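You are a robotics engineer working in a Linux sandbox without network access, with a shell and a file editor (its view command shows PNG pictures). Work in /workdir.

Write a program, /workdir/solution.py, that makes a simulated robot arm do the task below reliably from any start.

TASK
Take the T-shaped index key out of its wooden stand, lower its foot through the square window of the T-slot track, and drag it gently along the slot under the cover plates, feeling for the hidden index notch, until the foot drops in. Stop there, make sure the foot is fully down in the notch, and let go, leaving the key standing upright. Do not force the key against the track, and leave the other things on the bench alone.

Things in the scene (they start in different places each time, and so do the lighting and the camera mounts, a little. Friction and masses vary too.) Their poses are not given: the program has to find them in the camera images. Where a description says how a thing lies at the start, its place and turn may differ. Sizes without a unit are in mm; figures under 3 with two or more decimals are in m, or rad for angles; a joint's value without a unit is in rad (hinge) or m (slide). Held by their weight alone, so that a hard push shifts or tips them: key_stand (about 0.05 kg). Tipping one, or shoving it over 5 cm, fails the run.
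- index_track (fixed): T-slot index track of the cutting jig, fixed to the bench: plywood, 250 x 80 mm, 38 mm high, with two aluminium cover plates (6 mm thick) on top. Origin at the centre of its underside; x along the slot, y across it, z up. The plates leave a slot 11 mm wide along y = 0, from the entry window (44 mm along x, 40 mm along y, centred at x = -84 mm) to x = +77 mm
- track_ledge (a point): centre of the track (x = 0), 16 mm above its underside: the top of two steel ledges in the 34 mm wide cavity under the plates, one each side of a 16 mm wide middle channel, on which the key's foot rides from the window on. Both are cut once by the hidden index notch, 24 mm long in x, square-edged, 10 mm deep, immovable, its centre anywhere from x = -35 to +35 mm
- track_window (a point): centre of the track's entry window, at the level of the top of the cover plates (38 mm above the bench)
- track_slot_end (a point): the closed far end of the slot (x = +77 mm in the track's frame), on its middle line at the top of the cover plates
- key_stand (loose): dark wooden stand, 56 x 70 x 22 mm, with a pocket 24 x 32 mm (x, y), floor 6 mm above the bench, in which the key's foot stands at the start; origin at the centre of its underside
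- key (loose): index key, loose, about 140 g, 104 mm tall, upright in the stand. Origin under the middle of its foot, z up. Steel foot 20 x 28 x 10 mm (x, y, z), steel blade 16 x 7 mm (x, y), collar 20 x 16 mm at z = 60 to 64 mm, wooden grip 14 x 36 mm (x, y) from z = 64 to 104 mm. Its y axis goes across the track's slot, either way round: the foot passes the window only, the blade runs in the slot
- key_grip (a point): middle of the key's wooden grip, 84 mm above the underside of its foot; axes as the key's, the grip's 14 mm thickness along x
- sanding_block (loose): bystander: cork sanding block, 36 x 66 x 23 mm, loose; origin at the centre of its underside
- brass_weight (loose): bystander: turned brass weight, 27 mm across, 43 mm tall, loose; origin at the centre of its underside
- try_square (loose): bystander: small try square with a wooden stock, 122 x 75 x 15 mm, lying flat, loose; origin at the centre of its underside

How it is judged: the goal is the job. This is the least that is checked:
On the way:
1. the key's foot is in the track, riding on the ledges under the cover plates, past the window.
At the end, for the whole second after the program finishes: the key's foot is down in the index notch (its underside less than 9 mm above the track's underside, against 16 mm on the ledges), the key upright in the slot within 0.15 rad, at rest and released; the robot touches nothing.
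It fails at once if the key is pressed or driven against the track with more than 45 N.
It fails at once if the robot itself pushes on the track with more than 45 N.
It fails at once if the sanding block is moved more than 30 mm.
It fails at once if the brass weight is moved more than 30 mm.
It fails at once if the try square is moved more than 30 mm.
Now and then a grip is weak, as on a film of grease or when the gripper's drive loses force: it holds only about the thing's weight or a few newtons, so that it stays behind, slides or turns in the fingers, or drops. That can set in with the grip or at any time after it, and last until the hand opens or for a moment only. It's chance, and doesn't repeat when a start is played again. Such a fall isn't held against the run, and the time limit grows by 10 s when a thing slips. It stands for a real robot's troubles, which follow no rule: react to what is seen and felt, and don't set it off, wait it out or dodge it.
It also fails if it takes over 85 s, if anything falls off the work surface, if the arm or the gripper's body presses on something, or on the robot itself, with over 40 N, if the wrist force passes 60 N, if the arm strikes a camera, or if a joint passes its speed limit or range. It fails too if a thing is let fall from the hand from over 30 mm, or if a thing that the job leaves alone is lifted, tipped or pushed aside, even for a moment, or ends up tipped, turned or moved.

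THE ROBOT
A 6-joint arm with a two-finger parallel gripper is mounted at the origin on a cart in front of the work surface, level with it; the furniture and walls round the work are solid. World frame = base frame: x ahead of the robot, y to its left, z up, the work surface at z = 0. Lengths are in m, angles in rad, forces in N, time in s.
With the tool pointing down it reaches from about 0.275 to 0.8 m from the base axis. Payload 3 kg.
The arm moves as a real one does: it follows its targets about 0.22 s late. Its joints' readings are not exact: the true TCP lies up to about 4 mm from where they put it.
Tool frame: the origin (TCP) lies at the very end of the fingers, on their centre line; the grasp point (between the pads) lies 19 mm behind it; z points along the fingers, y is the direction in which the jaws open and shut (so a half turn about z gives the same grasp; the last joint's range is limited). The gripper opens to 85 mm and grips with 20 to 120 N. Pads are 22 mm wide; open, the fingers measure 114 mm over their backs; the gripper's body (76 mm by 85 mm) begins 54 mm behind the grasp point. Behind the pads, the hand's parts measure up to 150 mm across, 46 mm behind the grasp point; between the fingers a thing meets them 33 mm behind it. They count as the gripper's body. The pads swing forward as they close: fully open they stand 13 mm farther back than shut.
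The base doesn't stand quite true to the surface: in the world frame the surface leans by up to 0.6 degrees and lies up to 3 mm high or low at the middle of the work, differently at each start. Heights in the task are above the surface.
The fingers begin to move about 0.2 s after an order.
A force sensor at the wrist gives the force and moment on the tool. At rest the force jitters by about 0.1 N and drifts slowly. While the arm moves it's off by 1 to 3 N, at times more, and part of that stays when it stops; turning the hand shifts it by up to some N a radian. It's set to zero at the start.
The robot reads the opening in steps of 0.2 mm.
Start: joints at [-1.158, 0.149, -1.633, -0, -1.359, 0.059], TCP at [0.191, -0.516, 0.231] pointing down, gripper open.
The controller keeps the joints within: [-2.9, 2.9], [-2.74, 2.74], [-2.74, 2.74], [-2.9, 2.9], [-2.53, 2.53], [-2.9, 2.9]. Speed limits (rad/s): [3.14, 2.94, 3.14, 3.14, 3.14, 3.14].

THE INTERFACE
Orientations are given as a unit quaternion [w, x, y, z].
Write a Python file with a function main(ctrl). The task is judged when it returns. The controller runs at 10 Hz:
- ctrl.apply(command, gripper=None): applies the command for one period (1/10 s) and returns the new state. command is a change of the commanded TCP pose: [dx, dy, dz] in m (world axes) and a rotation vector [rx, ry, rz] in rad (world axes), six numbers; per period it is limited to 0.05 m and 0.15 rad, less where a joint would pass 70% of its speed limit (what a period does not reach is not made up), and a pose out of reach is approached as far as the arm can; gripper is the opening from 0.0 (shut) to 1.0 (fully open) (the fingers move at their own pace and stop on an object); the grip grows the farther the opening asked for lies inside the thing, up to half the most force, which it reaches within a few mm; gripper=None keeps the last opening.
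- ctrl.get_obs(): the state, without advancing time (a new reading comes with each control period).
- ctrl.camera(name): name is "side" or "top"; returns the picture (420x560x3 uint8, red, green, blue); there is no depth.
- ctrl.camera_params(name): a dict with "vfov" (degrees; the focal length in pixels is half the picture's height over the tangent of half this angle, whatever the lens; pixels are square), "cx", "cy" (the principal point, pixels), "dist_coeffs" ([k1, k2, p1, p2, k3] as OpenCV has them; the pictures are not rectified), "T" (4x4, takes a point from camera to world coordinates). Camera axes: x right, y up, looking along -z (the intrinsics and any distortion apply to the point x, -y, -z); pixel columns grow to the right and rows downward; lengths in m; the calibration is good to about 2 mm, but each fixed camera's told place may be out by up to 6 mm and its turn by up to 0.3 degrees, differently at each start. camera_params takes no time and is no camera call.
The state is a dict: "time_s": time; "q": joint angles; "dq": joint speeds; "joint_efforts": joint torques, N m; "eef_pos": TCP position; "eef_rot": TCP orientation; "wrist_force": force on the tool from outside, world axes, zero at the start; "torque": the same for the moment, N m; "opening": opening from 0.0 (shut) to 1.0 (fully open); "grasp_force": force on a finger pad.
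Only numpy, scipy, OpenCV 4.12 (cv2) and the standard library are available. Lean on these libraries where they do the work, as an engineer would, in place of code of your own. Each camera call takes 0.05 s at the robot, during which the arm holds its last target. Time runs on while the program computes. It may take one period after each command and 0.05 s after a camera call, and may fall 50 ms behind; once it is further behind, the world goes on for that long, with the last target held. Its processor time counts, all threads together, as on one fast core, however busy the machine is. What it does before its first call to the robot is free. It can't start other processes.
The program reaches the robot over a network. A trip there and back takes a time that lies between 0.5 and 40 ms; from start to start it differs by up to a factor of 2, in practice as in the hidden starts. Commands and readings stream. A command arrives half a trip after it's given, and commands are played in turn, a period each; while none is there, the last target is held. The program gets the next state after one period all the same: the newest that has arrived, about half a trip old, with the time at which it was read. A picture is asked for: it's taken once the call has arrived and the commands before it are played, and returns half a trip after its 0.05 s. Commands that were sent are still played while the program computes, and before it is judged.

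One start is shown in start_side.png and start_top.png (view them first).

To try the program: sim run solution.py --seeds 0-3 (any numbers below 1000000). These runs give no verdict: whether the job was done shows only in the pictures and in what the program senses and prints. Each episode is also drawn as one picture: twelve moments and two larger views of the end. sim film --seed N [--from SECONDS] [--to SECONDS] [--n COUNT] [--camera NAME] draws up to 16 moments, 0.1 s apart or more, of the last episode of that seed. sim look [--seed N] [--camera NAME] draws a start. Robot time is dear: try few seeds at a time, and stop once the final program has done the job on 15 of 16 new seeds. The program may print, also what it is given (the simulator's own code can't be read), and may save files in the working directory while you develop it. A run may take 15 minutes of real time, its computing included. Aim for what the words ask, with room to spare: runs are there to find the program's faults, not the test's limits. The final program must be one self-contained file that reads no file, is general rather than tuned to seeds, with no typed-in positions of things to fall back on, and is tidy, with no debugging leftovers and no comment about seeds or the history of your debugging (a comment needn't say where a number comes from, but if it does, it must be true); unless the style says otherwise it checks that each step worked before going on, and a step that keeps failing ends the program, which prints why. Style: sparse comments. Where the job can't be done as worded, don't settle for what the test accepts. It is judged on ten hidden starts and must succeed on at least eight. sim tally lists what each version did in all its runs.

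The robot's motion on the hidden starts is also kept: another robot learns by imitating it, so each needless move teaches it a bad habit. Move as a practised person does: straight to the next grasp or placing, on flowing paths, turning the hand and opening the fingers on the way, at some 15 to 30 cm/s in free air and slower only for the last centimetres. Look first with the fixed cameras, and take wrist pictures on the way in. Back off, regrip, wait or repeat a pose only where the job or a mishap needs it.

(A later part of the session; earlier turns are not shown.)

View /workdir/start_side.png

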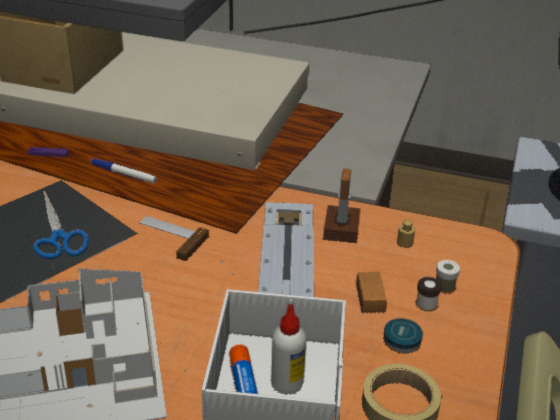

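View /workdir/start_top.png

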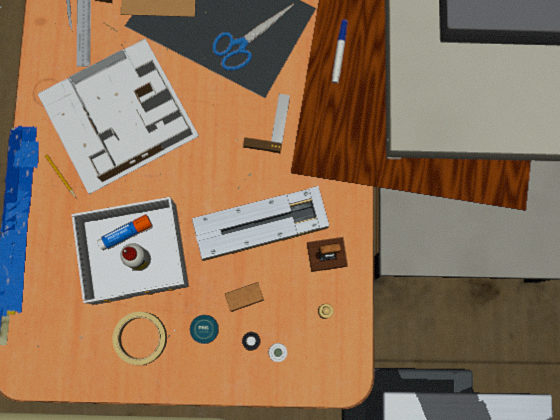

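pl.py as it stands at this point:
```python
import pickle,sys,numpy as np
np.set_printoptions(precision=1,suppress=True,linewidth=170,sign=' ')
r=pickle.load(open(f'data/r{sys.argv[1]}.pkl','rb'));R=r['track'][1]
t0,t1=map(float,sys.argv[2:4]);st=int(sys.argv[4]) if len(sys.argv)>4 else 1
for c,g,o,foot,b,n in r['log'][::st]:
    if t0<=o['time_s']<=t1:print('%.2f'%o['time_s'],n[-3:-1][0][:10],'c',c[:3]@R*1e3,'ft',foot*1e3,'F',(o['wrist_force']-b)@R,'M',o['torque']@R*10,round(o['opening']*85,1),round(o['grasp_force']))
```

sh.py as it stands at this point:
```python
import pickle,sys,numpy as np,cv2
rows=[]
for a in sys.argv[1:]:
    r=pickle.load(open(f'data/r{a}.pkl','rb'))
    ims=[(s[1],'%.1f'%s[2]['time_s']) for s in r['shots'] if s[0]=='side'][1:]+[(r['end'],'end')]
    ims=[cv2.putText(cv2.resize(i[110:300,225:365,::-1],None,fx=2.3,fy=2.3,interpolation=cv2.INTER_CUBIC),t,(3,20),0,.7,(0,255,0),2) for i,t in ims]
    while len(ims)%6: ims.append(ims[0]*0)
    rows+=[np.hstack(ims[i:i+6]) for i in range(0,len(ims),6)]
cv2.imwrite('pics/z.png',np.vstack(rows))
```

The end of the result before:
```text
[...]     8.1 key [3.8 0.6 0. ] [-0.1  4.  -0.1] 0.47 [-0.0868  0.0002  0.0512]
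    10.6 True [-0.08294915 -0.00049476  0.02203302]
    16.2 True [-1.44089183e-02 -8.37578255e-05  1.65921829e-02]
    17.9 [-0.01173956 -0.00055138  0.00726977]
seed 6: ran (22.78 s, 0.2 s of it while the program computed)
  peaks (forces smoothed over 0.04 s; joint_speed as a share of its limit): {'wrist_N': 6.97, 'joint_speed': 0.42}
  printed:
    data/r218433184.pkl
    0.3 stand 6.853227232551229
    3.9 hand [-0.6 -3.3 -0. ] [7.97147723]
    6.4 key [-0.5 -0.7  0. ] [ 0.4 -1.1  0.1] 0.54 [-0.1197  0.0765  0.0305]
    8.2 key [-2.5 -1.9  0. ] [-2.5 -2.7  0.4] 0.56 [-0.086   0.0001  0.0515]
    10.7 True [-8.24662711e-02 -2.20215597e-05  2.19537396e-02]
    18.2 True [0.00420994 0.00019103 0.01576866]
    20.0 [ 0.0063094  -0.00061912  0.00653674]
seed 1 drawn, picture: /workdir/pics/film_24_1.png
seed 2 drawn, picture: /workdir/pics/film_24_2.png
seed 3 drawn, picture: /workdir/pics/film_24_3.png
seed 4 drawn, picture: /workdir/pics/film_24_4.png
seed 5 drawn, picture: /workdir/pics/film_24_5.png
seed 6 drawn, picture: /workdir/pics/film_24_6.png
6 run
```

```bash
cd /workdir; python3 pl.py 218415192 7.8 16.5;  python3 pl.py 218413488 4.8 7; python3 sh.py 218415192 218413488 218417380 218429946
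```

View /workdir/pics/z.png

```text
7.83 line_up c [ 0.  0.  0.] ft [-89.   -0.1  53.2] F [ 1.4 -0.  -0.6] M [-0.1  0.   0.1] 12.9 58
8.01 line_up c [-0.4 -0.4 -0.3] ft [-83.8   5.1  50.7] F [ 1.  -0.2 -1. ] M [-0.1 -0.   0.1] 12.9 58
8.11 line_up c [-1.1 -1.1 -0.9] ft [-83.6   5.   48.8] F [ 0.8 -0.4 -1.2] M [-0.2 -0.   0.1] 12.9 58
8.21 line_up c [-1.6 -1.7 -1.3] ft [-83.6   4.9  47.2] F [ 1.  -0.3 -1.9] M [-0.   0.1  0.2] 12.9 58
8.31 line_up c [-1.  -1.1 -0.8] ft [-83.6   4.9  45.8] F [ 1. -0. -1.] M [-0.2 -0.   0.1] 12.9 58
8.41 enter c [ 0.3 -0.  -1.1] ft [-83.1   3.8  45.1] F [-0.4 -0.5 -0.1] M [-0.2 -0.1  0.2] 12.9 58
8.51 enter c [ 0.3 -0.  -1.1] ft [-82.7   3.   44. ] F [-0.3 -0.2 -0.3] M [-0.1 -0.   0.1] 12.9 58
8.61 enter c [ 0.3 -0.  -1.1] ft [-83.6   2.2  42.8] F [ 0.2 -0.2 -0.5] M [-0.2  0.2  0.2] 12.9 58
8.71 enter c [ 0.3 -0.  -1.1] ft [-84.8   1.3  41.7] F [-0.5 -0.1 -0.4] M [-0.2  0.2  0.1] 12.9 58
8.81 enter c [ 0.3 -0.  -1.1] ft [-86.2   0.4  40.8] F [-0.1 -0.3 -0.1] M [-0.1 -0.1  0.1] 12.9 58
8.91 enter c [ 0.3 -0.  -1.1] ft [-86.5  -0.3  40. ] F [-0.1  0.4 -0.4] M [-0.1  0.1  0.2] 12.9 58
9.01 enter c [ 0.3 -0.  -1.1] ft [-86.4  -0.7  39.2] F [-0.   0.1 -0.4] M [-0.1  0.   0.3] 12.9 58
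9.11 enter c [ 0.3 -0.  -1.1] ft [-86.3  -1.1  38.3] F [-0.4 -0.1 -0. ] M [-0.1 -0.   0.1] 12.9 58
9.21 enter c [ 0.3 -0.  -1.1] ft [-86.1  -1.6  37.4] F [-0.1 -0.2  0.4] M [-0.1  0.  -0. ] 12.9 58
9.31 enter c [ 0.3 -0.  -1.1] ft [-85.9  -2.   36.6] F [ 0.2 -0.2 -0.1] M [-0.1  0.   0.3] 12.9 58
9.41 enter c [ 0.3 -0.  -1.1] ft [-85.8  -2.3  35.7] F [ 0.4 -0.3  0. ] M [-0.4 -0.2  0.2] 12.9 58
9.51 enter c [ 0.3 -0.  -1.1] ft [-85.6  -2.7  34.8] F [-0.2  0.1 -0.1] M [-0.1 -0.  -0. ] 12.9 58
9.61 enter c [ 0.3 -0.  -1.1] ft [-85.9  -2.   33.1] F [ 0.3  0.2  0. ] M [ 0.2 -0.1  0.2] 12.9 58
9.71 enter c [ 0.3 -0.  -1.1] ft [-86.2  -1.3  31.3] F [ 0.1 -0.3  0.3] M [-0.1 -0.   0.2] 12.9 58
9.81 enter c [ 0.3 -0.  -1.1] ft [-86.7  -1.3  30. ] F [-0.4 -0.   0.5] M [-0.2 -0.   0.2] 12.9 58
9.91 enter c [ 0.3 -0.  -1.1] ft [-86.7  -1.3  28.8] F [-0.1  0.2 -0.3] M [-0.   0.1  0.2] 12.9 58
10.01 enter c [ 0.3 -0.  -1.1] ft [-86.2  -1.1  27.6] F [-0.1 -0.1 -0.1] M [-0.1  0.   0.2] 12.9 58
10.11 enter c [ 0.3 -0.  -1.1] ft [-85.2  -0.7  26.5] F [-0.1 -0.1  0.3] M [-0.1 -0.1  0.1] 12.9 58
10.21 enter c [ 0.3 -0.  -1.1] ft [-84.3  -0.5  25.4] F [-0.3 -0.3  0.3] M [-0.2 -0.1  0. ] 12.9 58
10.31 enter c [ 0.3 -0.  -1.1] ft [-83.7  -0.4  24.2] F [-0.4 -0.4 -0.2] M [-0.1 -0.1  0.1] 12.9 58
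10.41 enter c [ 0.3 -0.  -1.1] ft [-83.3  -0.3  23.1] F [-0.1 -0.  -0. ] M [-0.2 -0.   0. ] 12.9 58
10.51 slide c [ 0.8  0.  -0.2] ft [-82.9  -0.3  22. ] F [-0.2 -0.4 -0.1] M [-0.2 -0.   0.3] 12.9 58
10.61 slide c [ 1.3  0.  -0.2] ft [-82.6  -0.3  20.9] F [-0.  -0.4 -0.4] M [-0.1 -0.1  0.2] 12.9 58
10.71 slide c [ 1.6  0.  -0.3] ft [-82.2  -0.2  20. ] F [-0.2 -0.   0.1] M [-0.1  0.1  0.2] 12.9 58
10.81 slide c [ 1.6  0.  -0.2] ft [-81.6   0.   19.3] F [ 0.2  0.2 -0.2] M [-0.2 -0.1  0.1] 12.9 58
10.91 slide c [ 1.6  0.  -0.2] ft [-80.7   0.5  18.5] F [ 0.1 -0.3  0.1] M [-0.2  0.   0.2] 12.9 58
11.01 slide c [ 1.6  0.  -0.2] ft [-79.6   1.3  17.7] F [-0.5 -2.7  0.2] M [-7.3  1.1  0.2] 12.9 58
11.11 slide c [ 1.6 -0.1 -0.2] ft [-78.3   1.6  16.8] F [-1.  -3.9 -0.2] M [-10.7   2.6   0.4] 12.9 58
11.21 slide c [ 1.6 -0.1 -0.2] ft [-77.    1.7  16.2] F [-0.1  0.2  0.1] M [-0.  -0.1  0. ] 12.9 58
11.31 slide c [ 1.6  0.  -0.2] ft [-75.    1.2  16.4] F [ 0.4  0.1 -0.1] M [-0.  -0.1  0.1] 12.9 58
11.41 slide c [ 1.6  0.  -0.2] ft [-72.9   0.6  16.6] F [-0.  -0.3 -0.7] M [-0.2 -0.1  0. ] 12.9 58
11.51 slide c [ 1.6  0.  -0.3] ft [-71.   -0.   16.9] F [-0.5 -0.1 -0.5] M [-0.1 -0.2  0.2] 12.9 58
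11.61 slide c [ 1.6  0.  -0.3] ft [-69.3  -0.4  17. ] F [ 0.   0.4 -0.3] M [-0.  -0.   0.1] 12.9 58
11.71 slide c [ 1.6  0.  -0.3] ft [-67.6  -0.6  16.9] F [-0.4  0.2 -0.4] M [-0.   0.   0.1] 12.9 58
11.81 slide c [ 1.6  0.  -0.3] ft [-66.   -0.7  16.7] F [ 0.   0.1 -0.4] M [-0.1 -0.1  0.1] 12.9 58
11.91 slide c [ 1.6  0.  -0.3] ft [-64.4  -0.8  16.5] F [ 0.1  0.2  0.1] M [-0.1 -0.   0.1] 12.9 58
12.01 slide c [ 1.6  0.  -0.2] ft [-62.8  -0.8  16.3] F [-0.7 -0.3 -0.3] M [-0.1 -0.   0.1] 12.9 58
12.11 slide c [ 1.6  0.  -0.3] ft [-61.2  -0.8  16.1] F [-0.1 -0.  -0.6] M [-0.2 -0.1  0.1] 12.9 58
12.21 slide c [ 1.6  0.  -0.3] ft [-59.7  -0.8  15.8] F [ 0.1 -0.1  0.2] M [-0.1 -0.   0. ] 12.9 58
12.31 slide c [ 1.6  0.  -0.2] ft [-58.1  -0.8  15.6] F [-0.4 -0.1  1.9] M [ 0.3  0.7  0.1] 12.9 59
12.41 slide c [ 1.6  0.  -0.2] ft [-56.4  -1.   15.6] F [-0.9  0.3  4.7] M [ 0.7  1.5  0.3] 12.9 59
12.51 slide c [ 1.6  0.  -0. ] ft [-54.8  -1.1  15.5] F [-0.9  0.   7.1] M [ 0.3  2.2  0.4] 12.9 59
12.61 slide c [ 1.6  0.   0. ] ft [-53.3  -0.9  15.5] F [-1.1 -0.   8.1] M [ 1.1  3.1  0.4] 12.9 59
12.71 slide c [ 1.6  0.   0.1] ft [-51.7  -1.   15.5] F [-1.5  0.2  8.7] M [ 1.2  3.3  0.4] 12.9 60
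12.81 slide c [ 1.6  0.   0.1] ft [-50.1  -1.   15.5] F [-1.2  0.1  7.9] M [ 1.2  3.4  0.2] 12.9 60
12.91 slide c [ 1.6  0.   0. ] ft [-48.5  -1.   15.5] F [-1.4 -0.4  7.5] M [ 1.1  3.4  0.4] 12.9 59
13.01 slide c [ 1.  0.  0.] ft [-46.9  -1.   15.5] F [-1.8  0.1  7.6] M [ 1.2  3.4  0.1] 12.9 59
13.11 slide c [ 1.  0.  0.] ft [-45.3  -0.9  15.4] F [-0.8 -0.   7.3] M [ 1.2  3.3  0.3] 12.9 59
13.21 slide c [ 1.  0.  0.] ft [-43.9  -0.9  15.4] F [-1.1  0.   7.3] M [ 1.1  3.3  0.3] 12.9 59
13.31 slide c [ 1.  0.  0.] ft [-42.7  -0.9  15.4] F [-0.9 -0.4  6.6] M [ 1.   3.2  0.3] 12.9 59
13.41 slide c [ 1.  0.  0.] ft [-41.6  -0.8  15.4] F [-1.3  0.1  6.2] M [ 1.   3.2  0.3] 12.9 59
13.51 slide c [ 1.  0.  0.] ft [-40.5  -0.8  15.4] F [-1.1 -0.1  7.3] M [ 0.8  3.7  0.4] 12.9 59
13.61 slide c [ 1.  0.  0.] ft [-39.3  -0.7  15.4] F [-1.4 -0.1  6.5] M [ 1.   3.4  0.3] 12.9 59
13.71 slide c [ 1.  0.  0.] ft [-38.1  -0.5  15.4] F [-1.1  0.1  6.2] M [ 1.2  3.4  0.4] 12.9 59
13.81 slide c [ 1.  0.  0.] ft [-37.1  -0.5  15.4] F [-1.3 -0.2  5.8] M [ 1.1  3.4  0.2] 12.9 59
13.91 slide c [ 1.  0. -0.] ft [-36.1  -0.4  15.4] F [-1.   0.   6.3] M [ 1.3  3.1  0.2] 12.9 59
14.01 slide c [ 1.  0.  0.] ft [-35.1  -0.4  15.3] F [-1.  -0.1  5.1] M [ 0.4  2.4  0.2] 12.9 59
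14.11 slide c [ 1.  0. -0.] ft [-34.1  -0.4  15.3] F [-0.1  0.1 -0.2] M [ 0.1  0.1  0. ] 12.9 58
14.21 lower c [ 0.   0.  -0.3] ft [-33.3   0.1  14.5] F [-0.   0.   0.1] M [ 0.  -0.1  0.2] 12.9 58
14.31 lower c [ 0.   0.  -0.4] ft [-32.3   0.3  14.2] F [ 0.1  0.  -0.1] M [-0.1 -0.2  0.1] 12.9 58
14.41 lower c [ 0.   0.  -0.5] ft [-31.5  -0.   14.4] F [ 0.2  0.2 -0.2] M [-0.1 -0.1  0.2] 12.9 58
14.51 lower c [ 0.   0.  -0.6] ft [-31.1  -0.1  14.4] F [ 0.2  0.1 -0.4] M [ 0.  -0.1  0.1] 12.9 58
14.61 lower c [ 0.   0.  -0.7] ft [-31.    0.   14.2] F [ 0.1 -0.  -0.1] M [-0.1  0.1  0.2] 12.9 58
14.71 lower c [ 0.   0.  -0.8] ft [-31.1   0.1  13.9] F [ 0.1 -0.1 -0.1] M [-0.2  0.   0.1] 12.9 58
14.81 lower c [ 0.   0.  -0.8] ft [-31.2   0.3  13.4] F [-0.1 -1.3 -0. ] M [-3.  -0.   0.3] 12.9 58
14.91 lower c [ 0.   0.  -0.8] ft [-31.3   0.5  13. ] F [-0.2 -1.3  0.4] M [-3.5  0.3  0.2] 12.9 58
15.01 lower c [ 0.   0.  -0.8] ft [-31.3   0.5  12.5] F [-0.4  0.1  0.2] M [-0.2 -0.1  0. ] 12.9 58
15.11 lower c [ 0.   0.  -0.8] ft [-31.   -0.   11.9] F [-0.4  0.2  0. ] M [-0.2 -0.  -0.1] 12.9 58
15.21 lower c [ 0.   0.  -0.8] ft [-30.6  -0.8  11.3] F [-0.2  0.2 -0.3] M [-0.1  0.   0.3] 12.9 58
15.31 lower c [ 0.   0.  -0.8] ft [-30.3  -1.3  10.7] F [ 0.3  0.  -0.4] M [ 0.  0.  0.] 12.9 58
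15.41 lower c [ 0.   0.  -0.8] ft [-30.1  -1.8  10.2] F [-0.1 -0.2  0.1] M [-0.1 -0.1  0.2] 12.9 58
15.51 lower c [ 0.   0.  -0.4] ft [-29.9  -2.1   9.6] F [ 0.3 -0.3  0.1] M [-0.1  0.   0.1] 12.9 58
15.61 lower c [ 0.   0.  -0.4] ft [-30.1  -1.6   8.3] F [-0.   0.2 -0.3] M [-0.   0.1  0. ] 12.9 58
15.71 lower c [ 0.   0.  -0.4] ft [-30.6  -0.8   6.9] F [ 0.1  0.3 -0.2] M [-0.1  0.   0.1] 12.9 58
15.81 lower c [ 0.   0.  -0.4] ft [-30.7  -0.5   6.1] F [ 0.1 -0.2  1.3] M [-0.3  0.   0.2] 12.9 59
15.91 lower c [ 0.   0.  -0.4] ft [-30.8  -0.4   5.6] F [-0.8  0.1  5.7] M [ 1.1  2.3  0.4] 12.9 59
16.01 run c [ 0.  0.  1.] ft [-30.7  -0.5   5.5] F [-1.9  0.5 10.5] M [ 2.5  4.4  0.4] 12.9 60
16.11 let_go c [ 0.  0.  0.] ft [-30.7  -0.6   5.4] F [-1.9  0.7 10.7] M [ 2.6  4.2  0.3] 12.9 60
16.21 let_go c [ 0.  0.  0.] ft [-30.7  -0.7   5.5] F [ 0.2  0.5  1. ] M [ 0.1  0.1  0. ] 22.6 0
16.31 let_go c [ 0.  0.  0.] ft [-30.8  -0.4   5.2] F [ 0.2  0.1  1.6] M [-0.  -0.1  0.1] 37.4 0
16.41 run c [ 0.   0.   2.3] ft [-30.9  -0.2   5. ] F [ 0.1  0.2  1.7] M [ 0.  -0.1  0.2] 46.9 0
4.83 pick c [ 0.  0.  0.] ft [ 0.  0.  0.] F [ 0.3  0.3 -0.6] M [-0.  -0.   0.1] 47.1 0
4.93 pick c [ 0.  0.  0.] ft [ 0.  0.  0.] F [-0.1  0.4 -0.3] M [ 0.   0.   0.1] 47.1 0
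5.03 pick c [ 0.   0.   0.5] ft [-107.4   74.4    6. ] F [-0.2  0.3 -0.5] M [-0.   0.  -0.1] 37.4 0
5.13 pick c [ 0.   0.   0.5] ft [-107.3   74.4    5.7] F [-0.3  0.3 -0.3] M [ 0.  -0.1 -0. ] 22.6 0
5.23 pick c [ 0.   0.   0.5] ft [-107.4   74.4    5.6] F [-0.2  0.3  5.3] M [-0.1  0.1  0.2] 13.2 59
5.33 pick c [ 0.   0.   0.5] ft [-107.3   74.3    5.7] F [-0.   0.3  6.1] M [-0.4  0.1 -0.1] 13.2 59
5.43 carry c [ 0.   0.   0.9] ft [-107.4   74.4    6. ] F [-0.1  0.6  2.6] M [ 0.6  0.   0.2] 13.2 59
5.53 carry c [ 0.   0.   1.7] ft [-107.4   74.5    6. ] F [-0.1  0.3 -0.7] M [ 0.2  0.1 -0. ] 13.9 5
5.63 carry c [ 0.   0.   2.5] ft [-107.4   74.5    5.9] F [-0.2 -0.3 -0.4] M [-1.3 -0.   0. ] 13.9 4
5.73 carry c [ 0.  -0.   3.2] ft [-107.5   74.6    5.9] F [-0.2  0.6 -0.4] M [-0.3  0.1  0.1] 13.9 4
5.83 carry c [ 0.  0.  4.] ft [-108.    76.7    6. ] F [-0.3 -0.2 -1. ] M [-1.2  0.2  0.1] 13.9 4
5.93 carry c [-0.   0.   4.8] ft [-108.3   77.9    7.9] F [ 0.3  0.  -0.6] M [-0.7  0.2  0. ] 13.9 3
6.03 carry c [ 0.  -0.   5.5] ft [-108.4   78.5   11.4] F [-0.2  1.  -0.5] M [ 0.7 -0.   0.1] 13.9 3
6.13 carry c [-0.   0.   6.3] ft [-108.2   77.4   16.6] F [-0.8  0.5 -0.8] M [ 0.5  0.2  0.1] 13.9 4
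6.23 carry c [ 0.   0.   7.1] ft [-107.8   76.    22.4] F [-0.1  1.4 -0.7] M [ 0.6  0.1 -0.1] 13.9 4
```

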